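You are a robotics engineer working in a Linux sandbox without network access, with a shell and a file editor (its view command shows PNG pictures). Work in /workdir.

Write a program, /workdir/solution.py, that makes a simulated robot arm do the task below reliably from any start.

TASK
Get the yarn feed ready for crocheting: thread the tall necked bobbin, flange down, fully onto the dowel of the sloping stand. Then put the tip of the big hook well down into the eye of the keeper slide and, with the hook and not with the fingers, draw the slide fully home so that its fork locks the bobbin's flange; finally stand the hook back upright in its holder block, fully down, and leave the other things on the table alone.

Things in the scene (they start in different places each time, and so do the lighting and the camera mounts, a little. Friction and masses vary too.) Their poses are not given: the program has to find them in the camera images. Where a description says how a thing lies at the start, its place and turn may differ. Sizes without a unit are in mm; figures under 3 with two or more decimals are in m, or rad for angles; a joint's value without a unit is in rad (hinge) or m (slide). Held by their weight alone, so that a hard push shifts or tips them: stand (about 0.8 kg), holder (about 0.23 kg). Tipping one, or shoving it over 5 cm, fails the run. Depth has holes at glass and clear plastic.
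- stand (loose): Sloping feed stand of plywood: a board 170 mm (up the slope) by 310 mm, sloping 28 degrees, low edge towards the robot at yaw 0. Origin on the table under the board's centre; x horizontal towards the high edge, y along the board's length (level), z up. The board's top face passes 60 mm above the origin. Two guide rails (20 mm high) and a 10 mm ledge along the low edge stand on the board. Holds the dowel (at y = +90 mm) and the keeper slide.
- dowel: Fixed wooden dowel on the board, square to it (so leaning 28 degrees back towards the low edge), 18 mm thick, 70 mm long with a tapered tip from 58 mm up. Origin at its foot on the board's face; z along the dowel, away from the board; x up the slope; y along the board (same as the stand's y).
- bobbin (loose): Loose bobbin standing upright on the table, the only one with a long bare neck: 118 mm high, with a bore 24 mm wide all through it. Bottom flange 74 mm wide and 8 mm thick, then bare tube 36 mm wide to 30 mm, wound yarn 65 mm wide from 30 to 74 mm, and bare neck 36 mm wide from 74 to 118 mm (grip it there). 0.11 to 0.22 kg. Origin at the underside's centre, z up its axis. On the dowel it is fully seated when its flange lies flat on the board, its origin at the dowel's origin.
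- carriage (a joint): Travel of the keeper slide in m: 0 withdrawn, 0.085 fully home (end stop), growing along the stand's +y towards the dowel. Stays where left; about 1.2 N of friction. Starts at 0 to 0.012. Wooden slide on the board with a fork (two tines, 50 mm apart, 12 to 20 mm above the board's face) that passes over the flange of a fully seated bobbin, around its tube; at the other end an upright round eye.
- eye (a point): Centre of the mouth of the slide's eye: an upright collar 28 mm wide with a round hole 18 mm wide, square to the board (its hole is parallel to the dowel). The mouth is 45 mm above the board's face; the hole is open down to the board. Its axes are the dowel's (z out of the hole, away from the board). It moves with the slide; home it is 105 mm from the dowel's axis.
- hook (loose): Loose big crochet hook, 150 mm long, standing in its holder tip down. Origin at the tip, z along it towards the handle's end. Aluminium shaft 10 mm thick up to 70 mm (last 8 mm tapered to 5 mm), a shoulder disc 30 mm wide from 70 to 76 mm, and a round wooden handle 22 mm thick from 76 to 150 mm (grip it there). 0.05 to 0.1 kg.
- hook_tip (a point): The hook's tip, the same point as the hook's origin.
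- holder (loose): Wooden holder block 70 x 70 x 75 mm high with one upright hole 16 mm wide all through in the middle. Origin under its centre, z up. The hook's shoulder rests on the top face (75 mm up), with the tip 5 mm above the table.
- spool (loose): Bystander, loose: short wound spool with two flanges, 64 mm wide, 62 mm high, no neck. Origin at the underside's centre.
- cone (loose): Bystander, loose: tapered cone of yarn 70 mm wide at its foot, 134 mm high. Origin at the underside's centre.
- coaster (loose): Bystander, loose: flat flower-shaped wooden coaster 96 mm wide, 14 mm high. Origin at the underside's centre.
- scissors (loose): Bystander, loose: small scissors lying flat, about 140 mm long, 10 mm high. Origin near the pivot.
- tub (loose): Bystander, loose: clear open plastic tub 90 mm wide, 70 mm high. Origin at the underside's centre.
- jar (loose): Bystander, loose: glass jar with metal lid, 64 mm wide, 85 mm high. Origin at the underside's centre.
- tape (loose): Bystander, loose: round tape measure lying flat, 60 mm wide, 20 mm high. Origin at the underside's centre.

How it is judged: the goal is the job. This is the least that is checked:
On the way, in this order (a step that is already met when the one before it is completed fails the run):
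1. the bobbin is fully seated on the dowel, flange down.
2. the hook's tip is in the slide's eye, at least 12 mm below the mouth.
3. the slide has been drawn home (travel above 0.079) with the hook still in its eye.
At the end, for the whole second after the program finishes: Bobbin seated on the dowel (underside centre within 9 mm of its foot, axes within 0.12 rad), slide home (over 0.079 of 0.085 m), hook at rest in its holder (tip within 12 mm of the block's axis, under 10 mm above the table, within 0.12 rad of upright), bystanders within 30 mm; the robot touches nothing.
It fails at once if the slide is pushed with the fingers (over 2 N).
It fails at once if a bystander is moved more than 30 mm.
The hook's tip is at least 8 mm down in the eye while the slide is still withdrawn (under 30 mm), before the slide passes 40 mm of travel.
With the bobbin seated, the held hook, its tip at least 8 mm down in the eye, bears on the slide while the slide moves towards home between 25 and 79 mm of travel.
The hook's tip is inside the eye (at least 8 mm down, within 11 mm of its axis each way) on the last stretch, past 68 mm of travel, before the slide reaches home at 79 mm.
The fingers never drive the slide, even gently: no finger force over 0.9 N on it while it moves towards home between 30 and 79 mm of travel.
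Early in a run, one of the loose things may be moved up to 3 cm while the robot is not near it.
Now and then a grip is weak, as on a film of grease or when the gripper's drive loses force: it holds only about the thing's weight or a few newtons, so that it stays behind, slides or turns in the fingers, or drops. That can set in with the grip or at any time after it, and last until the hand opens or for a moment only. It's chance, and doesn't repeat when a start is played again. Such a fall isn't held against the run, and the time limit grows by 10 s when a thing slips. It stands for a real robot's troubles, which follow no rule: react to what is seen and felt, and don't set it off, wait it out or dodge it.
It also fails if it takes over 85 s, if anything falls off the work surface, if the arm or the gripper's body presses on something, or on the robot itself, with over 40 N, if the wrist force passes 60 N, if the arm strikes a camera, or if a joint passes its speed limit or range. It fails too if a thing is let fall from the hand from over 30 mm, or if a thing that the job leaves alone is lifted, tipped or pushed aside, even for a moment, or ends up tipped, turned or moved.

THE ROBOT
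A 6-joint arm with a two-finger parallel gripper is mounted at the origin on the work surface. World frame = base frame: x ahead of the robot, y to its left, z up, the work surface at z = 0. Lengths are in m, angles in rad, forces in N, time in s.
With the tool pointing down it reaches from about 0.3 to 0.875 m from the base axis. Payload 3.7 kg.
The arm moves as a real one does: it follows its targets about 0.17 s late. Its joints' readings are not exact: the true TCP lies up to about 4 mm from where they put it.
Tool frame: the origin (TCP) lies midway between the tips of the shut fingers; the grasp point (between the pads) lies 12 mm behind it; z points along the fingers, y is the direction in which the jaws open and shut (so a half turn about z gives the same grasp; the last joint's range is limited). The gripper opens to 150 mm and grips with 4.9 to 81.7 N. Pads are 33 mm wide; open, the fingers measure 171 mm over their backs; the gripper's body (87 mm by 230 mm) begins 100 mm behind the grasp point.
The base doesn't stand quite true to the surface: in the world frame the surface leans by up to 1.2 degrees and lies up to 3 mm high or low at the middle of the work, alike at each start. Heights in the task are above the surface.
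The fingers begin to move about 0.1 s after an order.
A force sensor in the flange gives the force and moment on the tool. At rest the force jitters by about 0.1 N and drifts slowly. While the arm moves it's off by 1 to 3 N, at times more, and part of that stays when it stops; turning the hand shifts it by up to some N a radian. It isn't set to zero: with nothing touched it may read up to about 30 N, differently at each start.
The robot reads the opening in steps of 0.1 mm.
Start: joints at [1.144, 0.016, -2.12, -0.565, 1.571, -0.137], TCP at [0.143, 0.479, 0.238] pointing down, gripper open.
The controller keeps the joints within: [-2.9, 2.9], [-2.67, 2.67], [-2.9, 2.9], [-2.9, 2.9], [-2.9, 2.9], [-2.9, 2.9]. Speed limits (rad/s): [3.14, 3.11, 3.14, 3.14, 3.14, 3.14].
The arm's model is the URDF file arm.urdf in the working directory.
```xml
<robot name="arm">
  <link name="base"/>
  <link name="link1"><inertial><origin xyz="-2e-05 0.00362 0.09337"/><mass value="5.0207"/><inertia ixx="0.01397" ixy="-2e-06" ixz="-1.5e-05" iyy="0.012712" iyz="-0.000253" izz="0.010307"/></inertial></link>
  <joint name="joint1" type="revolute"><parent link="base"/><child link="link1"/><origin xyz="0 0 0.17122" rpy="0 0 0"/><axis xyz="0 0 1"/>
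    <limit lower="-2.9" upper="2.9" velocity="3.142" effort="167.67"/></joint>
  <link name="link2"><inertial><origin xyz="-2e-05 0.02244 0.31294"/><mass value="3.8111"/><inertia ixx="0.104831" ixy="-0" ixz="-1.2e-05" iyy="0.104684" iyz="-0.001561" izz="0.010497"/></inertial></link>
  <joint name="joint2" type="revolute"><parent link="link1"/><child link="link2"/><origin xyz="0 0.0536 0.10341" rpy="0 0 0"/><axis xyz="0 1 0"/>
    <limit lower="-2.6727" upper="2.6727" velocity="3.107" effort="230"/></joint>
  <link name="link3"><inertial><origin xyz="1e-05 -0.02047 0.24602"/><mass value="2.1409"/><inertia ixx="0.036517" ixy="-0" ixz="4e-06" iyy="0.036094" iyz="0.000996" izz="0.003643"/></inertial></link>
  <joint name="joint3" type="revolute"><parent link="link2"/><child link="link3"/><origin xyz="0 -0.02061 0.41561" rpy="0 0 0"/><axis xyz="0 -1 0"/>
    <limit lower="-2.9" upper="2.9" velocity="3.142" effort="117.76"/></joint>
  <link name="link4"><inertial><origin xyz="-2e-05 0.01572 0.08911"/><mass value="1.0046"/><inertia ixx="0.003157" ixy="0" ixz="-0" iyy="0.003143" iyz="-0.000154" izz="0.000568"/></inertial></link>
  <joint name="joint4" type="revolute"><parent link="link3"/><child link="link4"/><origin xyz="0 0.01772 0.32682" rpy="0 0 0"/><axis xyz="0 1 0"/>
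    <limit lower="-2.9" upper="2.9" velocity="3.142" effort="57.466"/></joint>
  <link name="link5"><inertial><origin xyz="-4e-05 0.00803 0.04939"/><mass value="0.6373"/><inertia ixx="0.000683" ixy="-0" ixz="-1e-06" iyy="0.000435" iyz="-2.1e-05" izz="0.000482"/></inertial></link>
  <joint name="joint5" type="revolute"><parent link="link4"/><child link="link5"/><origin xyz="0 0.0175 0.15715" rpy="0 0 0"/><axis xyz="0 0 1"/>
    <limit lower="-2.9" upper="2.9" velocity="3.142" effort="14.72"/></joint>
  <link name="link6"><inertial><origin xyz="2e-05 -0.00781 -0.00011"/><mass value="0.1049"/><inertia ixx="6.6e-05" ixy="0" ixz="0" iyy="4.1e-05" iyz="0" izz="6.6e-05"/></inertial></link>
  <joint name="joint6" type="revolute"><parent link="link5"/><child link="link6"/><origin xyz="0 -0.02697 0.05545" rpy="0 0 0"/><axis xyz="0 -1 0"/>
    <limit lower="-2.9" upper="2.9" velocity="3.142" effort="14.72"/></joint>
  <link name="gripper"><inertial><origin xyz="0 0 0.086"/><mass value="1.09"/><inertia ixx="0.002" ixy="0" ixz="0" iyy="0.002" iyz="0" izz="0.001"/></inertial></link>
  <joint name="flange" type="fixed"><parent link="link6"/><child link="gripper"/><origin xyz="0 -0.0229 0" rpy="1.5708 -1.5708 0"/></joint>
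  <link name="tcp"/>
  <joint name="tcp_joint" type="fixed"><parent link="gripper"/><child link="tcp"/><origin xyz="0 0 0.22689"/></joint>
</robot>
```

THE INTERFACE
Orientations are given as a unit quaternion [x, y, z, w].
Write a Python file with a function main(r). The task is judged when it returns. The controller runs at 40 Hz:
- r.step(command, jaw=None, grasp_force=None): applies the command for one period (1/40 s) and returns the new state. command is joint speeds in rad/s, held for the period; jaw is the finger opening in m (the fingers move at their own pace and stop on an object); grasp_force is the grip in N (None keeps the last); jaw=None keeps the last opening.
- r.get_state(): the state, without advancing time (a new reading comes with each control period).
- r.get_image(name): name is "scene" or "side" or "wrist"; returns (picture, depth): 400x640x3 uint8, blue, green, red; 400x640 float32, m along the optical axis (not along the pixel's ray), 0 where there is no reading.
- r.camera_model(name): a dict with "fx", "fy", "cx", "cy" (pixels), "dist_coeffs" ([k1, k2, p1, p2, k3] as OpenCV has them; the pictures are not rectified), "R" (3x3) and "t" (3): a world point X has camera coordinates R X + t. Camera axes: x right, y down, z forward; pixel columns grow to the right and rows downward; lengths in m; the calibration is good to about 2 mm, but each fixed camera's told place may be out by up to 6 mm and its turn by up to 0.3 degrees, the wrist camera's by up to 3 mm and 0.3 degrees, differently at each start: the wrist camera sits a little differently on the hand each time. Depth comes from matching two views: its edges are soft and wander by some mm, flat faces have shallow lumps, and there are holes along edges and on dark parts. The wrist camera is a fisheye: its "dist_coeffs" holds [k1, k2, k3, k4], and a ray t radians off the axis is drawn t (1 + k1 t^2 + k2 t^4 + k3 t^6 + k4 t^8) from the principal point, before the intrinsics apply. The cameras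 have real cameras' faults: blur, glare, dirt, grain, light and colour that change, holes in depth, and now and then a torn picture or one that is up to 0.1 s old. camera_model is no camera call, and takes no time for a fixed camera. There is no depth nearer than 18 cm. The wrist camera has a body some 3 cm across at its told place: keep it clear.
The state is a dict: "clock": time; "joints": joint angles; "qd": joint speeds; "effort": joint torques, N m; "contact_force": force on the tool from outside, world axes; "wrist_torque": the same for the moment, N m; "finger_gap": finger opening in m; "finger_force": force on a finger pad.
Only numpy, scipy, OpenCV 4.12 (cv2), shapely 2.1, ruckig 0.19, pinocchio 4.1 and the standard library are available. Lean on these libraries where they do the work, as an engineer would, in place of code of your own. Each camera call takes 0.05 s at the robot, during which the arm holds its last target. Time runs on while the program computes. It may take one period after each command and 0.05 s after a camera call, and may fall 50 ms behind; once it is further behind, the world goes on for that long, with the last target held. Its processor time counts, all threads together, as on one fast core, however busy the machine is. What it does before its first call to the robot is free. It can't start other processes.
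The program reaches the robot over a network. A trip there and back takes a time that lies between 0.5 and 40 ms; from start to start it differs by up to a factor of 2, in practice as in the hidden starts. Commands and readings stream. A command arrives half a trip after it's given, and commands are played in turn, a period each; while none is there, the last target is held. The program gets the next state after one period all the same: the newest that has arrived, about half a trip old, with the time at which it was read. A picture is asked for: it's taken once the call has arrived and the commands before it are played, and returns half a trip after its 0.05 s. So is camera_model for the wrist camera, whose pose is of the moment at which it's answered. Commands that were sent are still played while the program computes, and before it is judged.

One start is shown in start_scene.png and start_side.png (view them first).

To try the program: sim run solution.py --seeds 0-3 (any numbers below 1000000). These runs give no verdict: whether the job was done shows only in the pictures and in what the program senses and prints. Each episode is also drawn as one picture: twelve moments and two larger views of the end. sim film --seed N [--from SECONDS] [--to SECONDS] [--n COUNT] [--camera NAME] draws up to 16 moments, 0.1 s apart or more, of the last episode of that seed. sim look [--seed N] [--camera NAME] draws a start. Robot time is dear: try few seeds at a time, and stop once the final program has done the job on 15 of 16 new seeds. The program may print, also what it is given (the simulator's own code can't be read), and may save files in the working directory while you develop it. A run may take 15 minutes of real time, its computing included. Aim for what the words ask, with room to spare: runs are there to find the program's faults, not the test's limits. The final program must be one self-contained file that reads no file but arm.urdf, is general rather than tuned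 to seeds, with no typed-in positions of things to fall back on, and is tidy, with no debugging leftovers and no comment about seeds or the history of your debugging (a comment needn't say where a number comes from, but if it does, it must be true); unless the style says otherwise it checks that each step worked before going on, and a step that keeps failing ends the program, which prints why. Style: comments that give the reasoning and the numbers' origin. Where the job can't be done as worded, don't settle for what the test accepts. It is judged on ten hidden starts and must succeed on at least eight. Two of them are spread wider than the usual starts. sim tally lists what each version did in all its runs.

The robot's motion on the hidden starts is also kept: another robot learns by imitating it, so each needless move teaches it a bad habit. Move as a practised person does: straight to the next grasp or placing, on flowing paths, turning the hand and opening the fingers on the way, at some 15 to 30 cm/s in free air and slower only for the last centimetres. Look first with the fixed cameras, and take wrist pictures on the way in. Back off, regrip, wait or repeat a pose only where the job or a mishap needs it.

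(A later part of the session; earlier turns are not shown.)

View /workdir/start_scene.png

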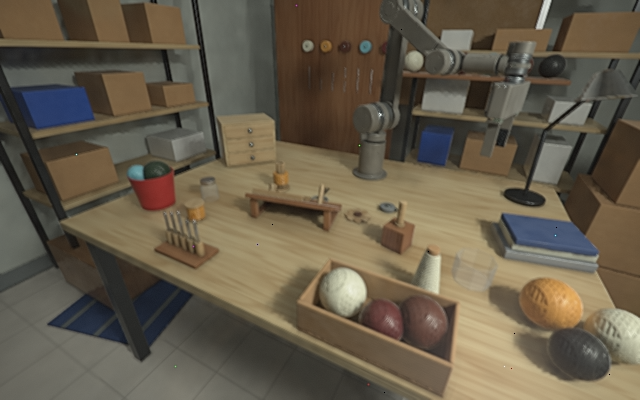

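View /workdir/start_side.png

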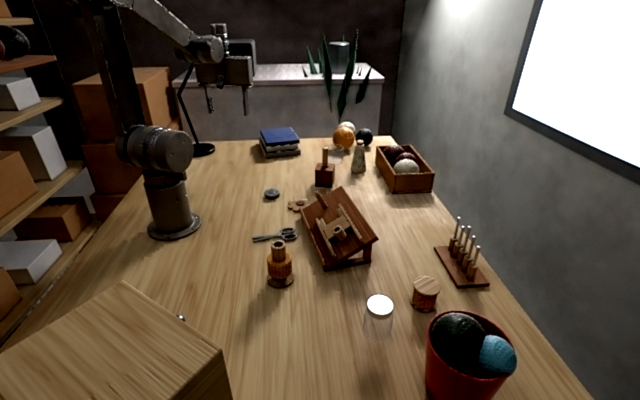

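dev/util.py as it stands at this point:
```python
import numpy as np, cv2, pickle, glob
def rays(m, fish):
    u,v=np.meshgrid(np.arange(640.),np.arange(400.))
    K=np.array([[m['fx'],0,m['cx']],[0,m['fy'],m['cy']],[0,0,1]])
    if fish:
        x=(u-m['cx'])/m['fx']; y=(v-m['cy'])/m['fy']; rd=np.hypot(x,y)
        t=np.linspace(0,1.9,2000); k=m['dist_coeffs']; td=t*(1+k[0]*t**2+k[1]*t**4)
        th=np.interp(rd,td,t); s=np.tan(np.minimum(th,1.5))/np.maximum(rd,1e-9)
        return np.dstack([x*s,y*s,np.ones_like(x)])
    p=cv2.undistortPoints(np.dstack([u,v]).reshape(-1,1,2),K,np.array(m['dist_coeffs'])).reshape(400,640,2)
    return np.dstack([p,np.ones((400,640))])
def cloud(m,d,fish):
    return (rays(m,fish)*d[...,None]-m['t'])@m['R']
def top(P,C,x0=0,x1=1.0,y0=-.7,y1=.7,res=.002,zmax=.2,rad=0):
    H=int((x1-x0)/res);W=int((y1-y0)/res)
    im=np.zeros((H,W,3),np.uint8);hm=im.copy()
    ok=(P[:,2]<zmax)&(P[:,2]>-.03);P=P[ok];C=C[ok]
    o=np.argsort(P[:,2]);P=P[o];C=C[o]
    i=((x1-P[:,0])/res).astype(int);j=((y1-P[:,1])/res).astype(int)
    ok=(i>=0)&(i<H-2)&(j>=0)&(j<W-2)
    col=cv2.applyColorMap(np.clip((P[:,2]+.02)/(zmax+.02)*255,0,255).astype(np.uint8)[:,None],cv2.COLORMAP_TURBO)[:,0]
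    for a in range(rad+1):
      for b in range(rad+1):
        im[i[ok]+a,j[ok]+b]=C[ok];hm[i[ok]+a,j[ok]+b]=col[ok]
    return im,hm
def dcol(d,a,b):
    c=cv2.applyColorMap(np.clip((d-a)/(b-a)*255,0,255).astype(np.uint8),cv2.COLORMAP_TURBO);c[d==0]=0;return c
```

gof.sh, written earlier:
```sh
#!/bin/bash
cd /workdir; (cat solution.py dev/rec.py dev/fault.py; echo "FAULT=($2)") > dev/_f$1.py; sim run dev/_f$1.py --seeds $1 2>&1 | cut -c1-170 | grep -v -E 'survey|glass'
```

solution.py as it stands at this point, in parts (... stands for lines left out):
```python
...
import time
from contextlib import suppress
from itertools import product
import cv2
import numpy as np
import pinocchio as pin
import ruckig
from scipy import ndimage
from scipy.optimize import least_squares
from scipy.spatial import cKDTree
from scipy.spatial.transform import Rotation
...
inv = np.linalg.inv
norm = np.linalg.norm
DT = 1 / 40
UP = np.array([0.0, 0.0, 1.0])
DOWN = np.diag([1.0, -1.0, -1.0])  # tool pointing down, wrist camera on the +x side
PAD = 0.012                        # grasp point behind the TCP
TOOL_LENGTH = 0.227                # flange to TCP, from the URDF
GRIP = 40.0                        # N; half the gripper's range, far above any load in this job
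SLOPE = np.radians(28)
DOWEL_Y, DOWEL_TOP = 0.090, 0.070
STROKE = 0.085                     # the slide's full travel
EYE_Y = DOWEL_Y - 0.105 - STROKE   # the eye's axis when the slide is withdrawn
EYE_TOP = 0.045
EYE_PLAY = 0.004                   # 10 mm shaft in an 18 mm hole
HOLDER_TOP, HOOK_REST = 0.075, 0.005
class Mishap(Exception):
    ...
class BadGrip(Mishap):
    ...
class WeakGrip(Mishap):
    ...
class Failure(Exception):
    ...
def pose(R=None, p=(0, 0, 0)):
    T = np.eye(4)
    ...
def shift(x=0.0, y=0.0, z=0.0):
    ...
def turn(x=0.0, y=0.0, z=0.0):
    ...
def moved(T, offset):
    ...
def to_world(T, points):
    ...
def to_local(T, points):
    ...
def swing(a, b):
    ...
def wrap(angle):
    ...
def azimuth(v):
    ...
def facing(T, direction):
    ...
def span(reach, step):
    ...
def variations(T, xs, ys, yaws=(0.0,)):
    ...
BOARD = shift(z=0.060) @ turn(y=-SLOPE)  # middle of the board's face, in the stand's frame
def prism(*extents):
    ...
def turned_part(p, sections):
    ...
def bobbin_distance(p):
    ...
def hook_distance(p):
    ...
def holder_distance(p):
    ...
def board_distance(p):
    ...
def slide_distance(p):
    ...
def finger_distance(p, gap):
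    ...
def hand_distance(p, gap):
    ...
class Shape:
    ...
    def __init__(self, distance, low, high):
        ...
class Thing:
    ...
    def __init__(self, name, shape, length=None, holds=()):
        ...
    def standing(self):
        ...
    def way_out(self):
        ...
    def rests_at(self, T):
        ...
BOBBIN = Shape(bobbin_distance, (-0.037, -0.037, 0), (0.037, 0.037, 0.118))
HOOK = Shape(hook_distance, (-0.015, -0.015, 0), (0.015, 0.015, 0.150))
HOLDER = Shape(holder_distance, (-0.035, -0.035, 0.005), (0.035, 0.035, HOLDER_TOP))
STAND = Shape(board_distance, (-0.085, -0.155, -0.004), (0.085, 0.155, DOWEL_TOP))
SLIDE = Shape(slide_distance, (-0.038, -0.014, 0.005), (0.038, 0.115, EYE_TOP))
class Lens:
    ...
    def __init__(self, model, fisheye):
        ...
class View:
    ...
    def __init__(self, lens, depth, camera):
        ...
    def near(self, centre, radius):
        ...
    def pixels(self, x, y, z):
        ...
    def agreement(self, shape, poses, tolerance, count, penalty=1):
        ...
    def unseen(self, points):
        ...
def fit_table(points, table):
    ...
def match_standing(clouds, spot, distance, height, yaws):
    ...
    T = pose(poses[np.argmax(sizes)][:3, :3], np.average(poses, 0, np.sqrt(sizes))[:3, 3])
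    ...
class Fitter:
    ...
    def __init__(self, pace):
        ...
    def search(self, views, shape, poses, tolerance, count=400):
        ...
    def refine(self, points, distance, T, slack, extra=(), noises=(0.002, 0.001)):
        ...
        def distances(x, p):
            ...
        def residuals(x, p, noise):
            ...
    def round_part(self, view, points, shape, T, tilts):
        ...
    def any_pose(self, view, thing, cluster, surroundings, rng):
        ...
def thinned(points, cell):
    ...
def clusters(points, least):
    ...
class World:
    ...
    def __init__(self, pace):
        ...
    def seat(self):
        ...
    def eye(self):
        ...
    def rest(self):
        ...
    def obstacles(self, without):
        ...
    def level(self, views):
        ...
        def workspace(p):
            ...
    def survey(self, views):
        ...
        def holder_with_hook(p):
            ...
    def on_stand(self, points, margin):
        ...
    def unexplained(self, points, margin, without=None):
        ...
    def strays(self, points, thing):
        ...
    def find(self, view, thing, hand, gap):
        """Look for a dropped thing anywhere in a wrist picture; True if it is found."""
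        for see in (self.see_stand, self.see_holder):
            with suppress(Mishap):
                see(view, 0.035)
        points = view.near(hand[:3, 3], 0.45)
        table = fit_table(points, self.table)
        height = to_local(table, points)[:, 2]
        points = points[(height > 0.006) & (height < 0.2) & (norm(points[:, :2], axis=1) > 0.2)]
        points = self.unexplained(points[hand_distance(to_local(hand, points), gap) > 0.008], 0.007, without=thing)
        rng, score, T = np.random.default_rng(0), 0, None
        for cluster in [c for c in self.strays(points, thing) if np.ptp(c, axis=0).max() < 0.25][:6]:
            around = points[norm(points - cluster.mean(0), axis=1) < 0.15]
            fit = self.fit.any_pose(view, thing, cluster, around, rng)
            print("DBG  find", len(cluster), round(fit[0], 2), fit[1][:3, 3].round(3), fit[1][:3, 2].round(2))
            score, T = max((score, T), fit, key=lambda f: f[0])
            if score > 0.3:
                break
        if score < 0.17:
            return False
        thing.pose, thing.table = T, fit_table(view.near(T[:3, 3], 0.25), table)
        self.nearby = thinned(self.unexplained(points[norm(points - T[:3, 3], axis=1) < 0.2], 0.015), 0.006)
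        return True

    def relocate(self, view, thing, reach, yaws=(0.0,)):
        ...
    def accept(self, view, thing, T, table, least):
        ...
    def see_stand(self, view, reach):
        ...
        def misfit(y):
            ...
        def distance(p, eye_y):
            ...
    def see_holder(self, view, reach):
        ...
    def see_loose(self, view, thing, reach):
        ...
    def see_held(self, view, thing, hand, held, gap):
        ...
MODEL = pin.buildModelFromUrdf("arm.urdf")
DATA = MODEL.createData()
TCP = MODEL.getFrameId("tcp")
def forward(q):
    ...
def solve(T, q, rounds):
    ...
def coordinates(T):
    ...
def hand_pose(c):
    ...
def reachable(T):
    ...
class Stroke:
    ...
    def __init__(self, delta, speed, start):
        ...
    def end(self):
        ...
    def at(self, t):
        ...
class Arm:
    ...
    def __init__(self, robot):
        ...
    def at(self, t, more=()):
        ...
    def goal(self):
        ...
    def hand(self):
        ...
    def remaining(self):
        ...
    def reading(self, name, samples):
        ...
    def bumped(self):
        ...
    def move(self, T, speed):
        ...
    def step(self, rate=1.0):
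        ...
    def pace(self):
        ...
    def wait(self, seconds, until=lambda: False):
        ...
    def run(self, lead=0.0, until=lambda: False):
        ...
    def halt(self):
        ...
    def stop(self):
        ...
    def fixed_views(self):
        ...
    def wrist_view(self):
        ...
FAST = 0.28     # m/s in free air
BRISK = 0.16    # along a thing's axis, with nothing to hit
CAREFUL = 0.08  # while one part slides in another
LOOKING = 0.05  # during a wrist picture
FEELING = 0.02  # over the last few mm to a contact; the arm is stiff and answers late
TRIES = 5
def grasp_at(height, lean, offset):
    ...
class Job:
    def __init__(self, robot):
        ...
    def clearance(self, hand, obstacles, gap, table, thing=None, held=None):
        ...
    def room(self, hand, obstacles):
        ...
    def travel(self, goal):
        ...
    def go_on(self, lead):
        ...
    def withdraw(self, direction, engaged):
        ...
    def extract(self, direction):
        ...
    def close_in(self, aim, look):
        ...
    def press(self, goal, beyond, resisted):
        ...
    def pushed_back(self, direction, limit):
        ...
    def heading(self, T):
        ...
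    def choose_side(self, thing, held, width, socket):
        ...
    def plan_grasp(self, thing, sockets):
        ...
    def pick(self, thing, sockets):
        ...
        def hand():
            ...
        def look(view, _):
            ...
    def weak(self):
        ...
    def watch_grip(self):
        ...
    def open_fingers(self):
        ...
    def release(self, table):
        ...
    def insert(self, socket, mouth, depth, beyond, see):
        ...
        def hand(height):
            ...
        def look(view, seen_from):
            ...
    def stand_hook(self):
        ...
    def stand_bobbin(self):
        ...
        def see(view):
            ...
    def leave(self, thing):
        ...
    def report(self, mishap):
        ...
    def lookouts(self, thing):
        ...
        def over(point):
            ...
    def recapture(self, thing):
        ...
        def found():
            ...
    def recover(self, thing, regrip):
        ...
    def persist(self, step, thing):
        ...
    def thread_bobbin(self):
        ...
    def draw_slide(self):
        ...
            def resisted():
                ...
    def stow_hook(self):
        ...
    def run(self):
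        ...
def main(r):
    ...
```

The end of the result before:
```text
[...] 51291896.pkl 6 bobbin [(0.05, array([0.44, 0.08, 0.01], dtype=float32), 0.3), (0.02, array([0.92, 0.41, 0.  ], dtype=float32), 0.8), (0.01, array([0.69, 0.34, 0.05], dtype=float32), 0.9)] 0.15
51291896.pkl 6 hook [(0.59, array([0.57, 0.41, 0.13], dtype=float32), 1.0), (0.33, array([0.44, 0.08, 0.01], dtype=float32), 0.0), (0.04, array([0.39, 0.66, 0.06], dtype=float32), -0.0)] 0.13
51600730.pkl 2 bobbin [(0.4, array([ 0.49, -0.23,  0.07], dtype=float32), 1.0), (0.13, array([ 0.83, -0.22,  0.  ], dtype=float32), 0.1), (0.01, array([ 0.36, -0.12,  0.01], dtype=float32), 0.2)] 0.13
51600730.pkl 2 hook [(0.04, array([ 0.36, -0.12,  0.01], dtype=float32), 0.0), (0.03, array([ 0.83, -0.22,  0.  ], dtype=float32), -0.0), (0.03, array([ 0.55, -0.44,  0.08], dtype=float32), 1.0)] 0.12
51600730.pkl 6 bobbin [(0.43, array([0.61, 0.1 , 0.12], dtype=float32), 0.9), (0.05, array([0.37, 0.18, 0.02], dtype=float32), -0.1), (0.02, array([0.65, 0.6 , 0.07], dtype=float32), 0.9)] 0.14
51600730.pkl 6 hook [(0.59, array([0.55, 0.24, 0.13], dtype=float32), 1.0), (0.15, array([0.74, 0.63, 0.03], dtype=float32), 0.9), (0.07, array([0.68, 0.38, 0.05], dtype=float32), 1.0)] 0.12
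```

```bash
cd /workdir; python3 - <<'E'
s=open('solution.py').read()
def rep(a,b):
    global s
    assert s.count(a)>=1,a
    s=s.replace(a,b)
rep('''            score, T = max((score, T), fit, key=lambda f: f[0])
            if score > 0.3:
                break
        if score < 0.17:
''','''            # Sunk into the table, the hook would fit the rim of any flat thing.
            sunk = to_world(inv(table) @ fit[1], thing.shape.points)[:, 2].min() < -0.005
            if fit[0] > score and not sunk:
                score, T = fit
            if score > 0.35:
                break
        if score < 0.18:  # measured: 0.23 to 0.6 on the thing itself
''')
open('solution.py','w').write(s)
E
dev/gof.sh 8 2,1.7,0.4 > o1.txt & dev/gof.sh 9 1,1.6,0.4 > o2.txt & dev/gof.sh 6 2,8.3,0.4 > o3.txt & dev/gof.sh 10 2,4.4,0.4 > o4.txt; wait; for i in 1 2 3 4; do head -2 o$i.txt; sed -n '/  At /,$p' o$i.txt; done
```

```text
seed 8: ran (23.92 s, 3.0 s of it while the program computed)
  peaks (forces smoothed over 0.04 s; joint_speed as a share of its limit): {'wrist_N': 12.24, 'joint_speed': 0.42}
    At 14.8 s the grip on the hook has gone weak.
    At 15.0 s the hook slipped out of the fingers.
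    DBG  see stand 0.42 [-0.9  1.9 -0.7]
    DBG  travel 11.2
    DBG  see holder 0.48 [-0.9 -3.4 -0.2]
    DBG  find 143 0.09 [ 0.463 -0.102 -0.004] [-1.    0.03  0.05]
    DBG  find 31 0.11 [ 0.342 -0.218  0.004] [-0.1   1.   -0.03]
    DBG  find 49 0.08 [ 0.45   0.018 -0.001] [-0.63  0.78 -0.05]
    DBG  find 77 0.19 [ 0.654 -0.394 -0.014] [0.24 0.01 0.97]
    DBG  find 61 0.13 [ 0.801 -0.126 -0.008] [ 0.18 -0.98  0.06]
    DBG  find 31 0.07 [ 0.887 -0.215  0.022] [-0.93  0.08 -0.35]
    DBG travel 0.0029 0.27 0.24 0.24
    DBG  see stand 0.41 [1.  2.3 1.9]
    DBG  travel 8.8
    DBG  see holder 0.63 [2.5 0.6 0.4]
    DBG  find 57 0.01 [ 0.37  -0.309  0.004] [ 0.58  0.81 -0.08]
    DBG  find 123 0.04 [ 0.372 -0.101  0.009] [-0.83  0.56 -0.05]
    DBG  find 107 0.19 [ 0.685 -0.385  0.136] [ 0.1   0.09 -0.99]
    DBG  find 184 0.14 [ 0.856 -0.192  0.005] [-0.27 -0.96 -0.04]
    DBG travel 0.0027 0.24 0.315 0.24
    DBG  see stand 0.42 [-0.3  1.1 -0.8]
    DBG  travel 9.8
    DBG  see holder 0.71 [-1.   2.8 -1.1]
    DBG  find 144 0.14 [ 0.402 -0.214 -0.001] [-0.46  0.88  0.04]
    DBG  find 316 0.35 [ 0.445 -0.242  0.02 ] [-0.95  0.31 -0.02]
    DBG  find 83 0.29 [ 0.403 -0.047  0.   ] [-0.17  0.99  0.02]
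    DBG  find 72 0.13 [ 0.722 -0.359 -0.071] [-0.29 -0.13  0.95]
    DBG  find 112 0.19 [ 0.796 -0.331 -0.01 ] [0.2  0.98 0.06]
    DBG  find 38 0.09 [ 0.573 -0.509 -0.052] [0.   0.36 0.93]
    DBG  see hook 0.5 [ 0.4 -0.7  0.4]
    Stopped: there is no way to grasp the hook where it is.
seed 8 drawn, picture: /workdir/pics/film_28_8.png
1 run
seed 9: ran (39.36 s, 2.33 s of it while the program computed)
  peaks (forces smoothed over 0.04 s; joint_speed as a share of its limit): {'wrist_N': 13.89, 'joint_speed': 0.57}
    At 7.5 s the grip on the bobbin has gone weak.
    DBG travel 0.0067 0.237 0.141 0.141
    At 7.7 s the bobbin slipped out of the fingers.
    DBG  see stand 0.53 [ 2.3 -2.9 -1.1]
    DBG  travel 9.0
    DBG  see holder 0.59 [-0.3 -8.4 -0.3]
    DBG  find 27 0.04 [ 0.541  0.232 -0.004] [0.09 0.11 0.99]
    DBG  find 616 -0.01 [ 0.481  0.078 -0.027] [-0.99  0.    0.12]
    DBG  find 71 -0.01 [0.819 0.419 0.082] [ 0.29 -0.85 -0.45]
    DBG  find 72 -0.01 [ 0.978  0.207 -0.036] [-0.51  0.03  0.86]
    DBG travel 0.002 0.272 0.24 0.24
    DBG  see stand 0.51 [0.9 0.6 0.5]
    DBG  travel 8.8
    DBG  see holder 0.59 [ 0.2 -0.5  1.2]
    DBG  find 536 -0.01 [ 0.422  0.209 -0.018] [ 0.01 -0.97  0.24]
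    DBG  find 187 -0.02 [ 0.839  0.382 -0.064] [-0.08 -0.7   0.71]
    DBG  find 109 -0.0 [ 0.884  0.079 -0.045] [0.44 0.86 0.24]
    DBG  find 415 0.0 [0.979 0.193 0.005] [-0.37  0.88  0.29]
    DBG travel 0.003 0.24 0.315 0.24
    DBG  see stand 0.39 [ 0.9  0.2 -0.1]
    DBG  travel 9.4
    DBG  see holder 0.35 [ 2.9  1.3 -0.4]
    DBG  find 1156 0.26 [0.418 0.102 0.046] [-0.14  0.97 -0.21]
    DBG  find 66 0.03 [ 0.292  0.169 -0.039] [0.83 0.28 0.49]
    DBG  find 98 0.03 [ 0.343 -0.221 -0.042] [0.27 0.89 0.36]
    DBG  find 26 0.03 [0.384 0.606 0.057] [-0.9  -0.37 -0.21]
    DBG  see bobbin 0.43 [-0.2 -0.8  0.5]
    DBG pick bobbin [-0.03  0.21  0.98] 55.0 [-0.005  0.     0.045] 0.095 [0.418 0.101 0.046]
    DBG travel 0.003 0.24 0.112 0.112
    DBG  see bobbin 0.35 [-0.4  1.5  1.2]
    DBG correction [ -0.9   1.   -0.  -28.6 -12.   12.1] 0.4 t 16.7417
    DBG  see bobbin 0.41 [0.3 0.2 0.1]
    DBG  see stand 0.55 [-0.9  0.9  0.2]
    DBG  travel 10.3
    DBG grip 0.0666 40.0 t 17.8167
    DBG travel 0.001 0.087 0.137 0.198
    DBG  held bobbin 0.42 [-1.  -0.9  0.3] [0.8 0.1]
    DBG  see stand 0.53 [ 0.3 -0.7 -0.1]
    DBG  travel 9.7
    DBG correction [ -0.9  -1.1  -0.3   9.3 -23.    6.5] 0.35 t 20.6667
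    DBG press short 0.2 True t 22.3167
    DBG  see bobbin 0.48 [-2.2 -0.5 -1.7]
    DBG seated [[-7.6, 0.3, 1000.0], [-2.1, -0.2, -0.3]]
    DBG pick hook [ 0.96  0.29 -0.01] 20.0 [-0.004  0.     0.107] 0.088 [0.542 0.247 0.002]
    DBG travel 0.001 0.192 0.217 0.199
    DBG  see hook 0.64 [ 1.6 -8.9  0.8]
    DBG correction [ 1.9 -7.8  0.8 -6.6  1.8 -1. ] 0.42 t 24.975
    DBG  see hook 0.64 [-0.5  0.3  0.3]
    DBG grip 0.021400000000000002 40.4 t 26.325
    DBG travel 0.001 0.22 0.32 0.231
    DBG  held hook 0.58 [-1.1 -0.8 -2.8] [0.4 0.1]
    DBG  see stand 0.46 [-2.3  0.4 -0.9]
    DBG  travel 8.6
    DBG correction [-2.9  0.7  2.5 -3.1 -3.4 -1.5] 0.35 t 29.65
    DBG press short 0.8 False t 30.6
    DBG press short -2.3 True t 32.25
    DBG  held hook 0.57 [ 0.3 -0.2  0. ] [-0.1  0.1]
    DBG  see stand 0.47 [0.5 0.3 0.5]
    DBG  travel 84.2
    DBG travel 0.0005 0.228 0.302 0.227
    DBG  held hook 0.58 [-0.1  0.3  0.1] [ 0.1 -0.2]
    DBG  see holder 0.56 [-1.  -1.   0.4]
    DBG correction [-1.5 -0.6  0.3 -4.8 -5.  -1. ] 0.4 t 35.05
    DBG press short 0.1 True t 36.775
    DBG  see holder 0.67 [0.2 0.1 0.1]
    DBG  see hook 0.65 [ 0.1  0.  -0.1]
    DBG stowed [[1.1, -2.1, 1000.0], [0.7, -0.7, -0.1]]
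    Done: bobbin seated, slide home, hook back in its holder.
seed 9 drawn, picture: /workdir/pics/film_29_9.png
1 run
seed 6: ran (45.18 s, 5.09 s of it while the program computed)
  peaks (forces smoothed over 0.04 s; joint_speed as a share of its limit): {'wrist_N': 8.37, 'joint_speed': 0.32}
    At 22.7 s the hook slipped out of the fingers.
    DBG  see stand 0.13 [ 5.6 24.1  0.3]
    DBG  see holder 0.48 [-2.4 -0.9 -0.1]
    DBG  find 137 0.07 [0.424 0.066 0.013] [ 0.27  0.95 -0.14]
    DBG  find 74 0.08 [ 0.462 -0.017  0.008] [-0.25  0.97 -0.03]
    DBG  find 43 0.12 [ 0.655  0.343 -0.088] [ 0.14 -0.09  0.99]
    DBG  find 234 0.19 [ 0.823  0.18  -0.007] [0.02 1.   0.  ]
    DBG  find 38 0.17 [ 0.444 -0.017  0.002] [-0.56 -0.83  0.02]
    DBG  find 81 0.04 [ 0.583  0.692 -0.04 ] [ 0.26 -0.54  0.8 ]
    DBG travel -0.0173 0.341 0.415 0.24
    DBG  see stand 0.29 [4.4 0.4 0.5]
    DBG  travel 85.1
    DBG  see holder 0.69 [-0.6  0.3  0.8]
    DBG  find 328 0.1 [0.295 0.104 0.005] [ 1.    0.06 -0.01]
    DBG  find 54 0.04 [0.667 0.34  0.063] [-0.29  0.14 -0.95]
    DBG  find 432 0.02 [ 0.85   0.284 -0.072] [-0.04  0.2   0.98]
    DBG  find 31 0.08 [ 0.776  0.461 -0.078] [ 0.07 -0.45  0.89]
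    DBG  find 45 0.04 [ 0.576  0.695 -0.019] [ 0.35 -0.66  0.66]
    DBG travel 0.003 0.24 0.265 0.24
    DBG  see stand 0.11 [ 0.3 26.9 -1. ]
    DBG  see holder 0.67 [-0.3  1.1 -1.2]
    DBG  find 644 0.11 [ 0.513  0.118 -0.   ] [-1.   -0.07  0.03]
    DBG  find 102 0.12 [ 0.671  0.373 -0.082] [ 0.01 -0.34  0.94]
    DBG  find 89 0.03 [ 0.707  0.283 -0.005] [ 0.99  0.16 -0.02]
    DBG  find 36 0.12 [ 0.786  0.433 -0.079] [-0.02 -0.32  0.95]
    DBG  find 97 0.13 [ 0.317 -0.196  0.002] [0.56 0.83 0.02]
    DBG  find 58 0.11 [ 0.419  0.549 -0.01 ] [-0.93  0.05  0.36]
    DBG travel 0.0005 0.24 0.29 0.24
    DBG  see stand 0.05 [-0.4 -0.   2.9]
    DBG  see holder 0.61 [-2.5  1.6  0.1]
    DBG  find 71 0.01 [0.488 0.056 0.002] [ 0.    1.   -0.05]
    DBG  find 81 0.15 [ 0.664  0.306 -0.082] [0.1  0.3  0.95]
    DBG  find 300 0.1 [0.707 0.642 0.115] [ 0.41 -0.05 -0.91]
    DBG  find 773 0.04 [ 0.682  0.749 -0.004] [-0.37 -0.69  0.62]
    DBG  find 164 0.17 [0.426 0.624 0.071] [-1.   -0.07 -0.03]
    DBG  find 33 0.14 [0.312 0.595 0.072] [-0.39  0.92 -0.04]
    DBG travel 0.0088 0.24 0.39 0.24
    DBG  see stand 0.41 [-2.5  1.1  0.2]
    DBG  travel 85.2
    DBG  see holder 0.56 [-0.2 -3.1  3.2]
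    DBG  find 28 0.0 [0.491 0.163 0.002] [ 0.99 -0.09 -0.09]
    DBG  find 59 0.05 [0.867 0.285 0.083] [-0.57  0.8  -0.19]
    DBG  find 308 0.15 [ 0.932  0.285 -0.055] [ 0.02 -0.52  0.85]
    DBG  find 34 0.0 [ 0.335 -0.051  0.002] [ 0.99 -0.17 -0.04]
    DBG  find 28 0.0 [ 0.527 -0.177  0.001] [-0.47 -0.88 -0.04]
    DBG  find 46 0.05 [ 0.861 -0.213  0.119] [ 0.01 -0.09 -1.  ]
    DBG travel -0.0103 0.24 0.415 0.24
    DBG  see stand 0.3 [ 2.2 -0.1 -0.2]
    DBG  travel 84.9
    DBG  see holder 0.73 [ 2.5 -0.  -2.3]
    DBG  find 369 0.1 [0.298 0.065 0.006] [ 0.93  0.37 -0.01]
    DBG  find 50 0.03 [ 0.65   0.422 -0.07 ] [ 0.16 -0.53  0.83]
    DBG  find 431 0.05 [ 0.847  0.318 -0.073] [-0.04 -0.03  1.  ]
    DBG  find 36 0.08 [ 0.776  0.466 -0.074] [ 0.07 -0.47  0.88]
    DBG  find 737 0.06 [0.93  0.3   0.001] [ 0.06 -0.89  0.46]
    DBG  find 275 0.01 [0.895 0.39  0.088] [ 0.41  0.24 -0.88]
    DBG travel -0.0025 0.24 0.415 0.24
    DBG  see stand 0.46 [-4.7  1.5  1.5]
    DBG  travel 84.3
    DBG  see holder 0.08 [-4.   6.3  4. ]
    DBG  find 43 0.06 [ 0.839 -0.214 -0.094] [0.13 0.01 0.99]
    DBG  find 40 0.03 [ 0.86  -0.271  0.126] [-0.01 -0.03 -1.  ]
    DBG  find 231 0.18 [ 0.832 -0.209  0.006] [-0.07 -1.   -0.04]
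    DBG  find 33 0.17 [ 0.962 -0.352 -0.006] [-1.    0.07  0.06]
    Stopped: the hook is not to be found at rest.
seed 6 drawn, picture: /workdir/pics/film_27_6.png
1 run
seed 10: ran (25.41 s, 0.24 s of it while the program computed)
  peaks (forces smoothed over 0.04 s; joint_speed as a share of its limit): {'wrist_N': 16.01, 'joint_speed': 0.34}
```

```bash
cd /workdir; grep file o1.txt o3.txt; tail -22 o4.txt; cat > dev/v4.py <<'E'
import sys; sys.path.insert(0,'dev')
from util import *
out=[]
for a in sys.argv[1:]:
    f,i=a.split(':');d=pickle.load(open(f,'rb'));im,dp=[p for p in d['pics'] if p[0]=='wrist'][int(i)][1]
    sl=np.s_[70:260,180:460]
    out.append(np.hstack([cv2.resize(im[sl],None,fx=3,fy=3,interpolation=cv2.INTER_CUBIC),cv2.resize(dcol(dp,.3,.55)[sl],None,fx=3,fy=3,interpolation=0)]))
cv2.imwrite('pics/a.png',np.vstack(out))
E
python3 dev/v4.py $(grep -o 'data.*pkl' o1.txt):-1 $(grep -o 'data.*pkl' o3.txt):-6  $(grep -o 'data.*pkl' o3.txt):-5
```

View /workdir/pics/a.png

```text
o1.txt:    file data/run_2155681813.pkl
o3.txt:    file data/run_2155684110.pkl
    DBG grip 0.021400000000000002 40.5 t 13.4583
    DBG travel 0.001 0.222 0.222 0.231
    DBG  held hook 0.57 [-0.6  2.5  0.1] [ 0.3 -0.1]
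    DBG  see stand 0.44 [-1.7  2.5 -0.6]
    DBG  travel 5.9
    DBG correction [-2.1 -1.2 -0.7 -1.  -6.3  0.1] 0.35 t 15.9583
    DBG press short 1.0 False t 16.9083
    DBG press short -2.4 True t 18.5833
    DBG  held hook 0.57 [ 0.4 -1.9 -0.4] [-0.1  0.9]
    DBG  see stand 0.47 [ 0.5 -2.6  0.8]
    DBG  travel 86.6
    DBG travel 0.001 0.224 0.224 0.227
    DBG  held hook 0.58 [-0.4  0.1  0. ] [0.2 0. ]
    DBG  see holder 0.69 [0.1 2.2 0.5]
    DBG correction [-0.1  2.   0.5 -0.1 -4.2  0.2] 0.4 t 21.1083
    DBG press short 0.5 True t 22.8083
    DBG  see holder 0.6 [ 0.2 -3.1  0.3]
    DBG  see hook 0.62 [ 0.1  0.  -0.1]
    DBG stowed [[2.7, -1.9, 1000.0], [1.1, 3.0, 0.2]]
    Done: bobbin seated, slide home, hook back in its holder.
seed 10 drawn, picture: /workdir/pics/film_26_10.png
1 run
```

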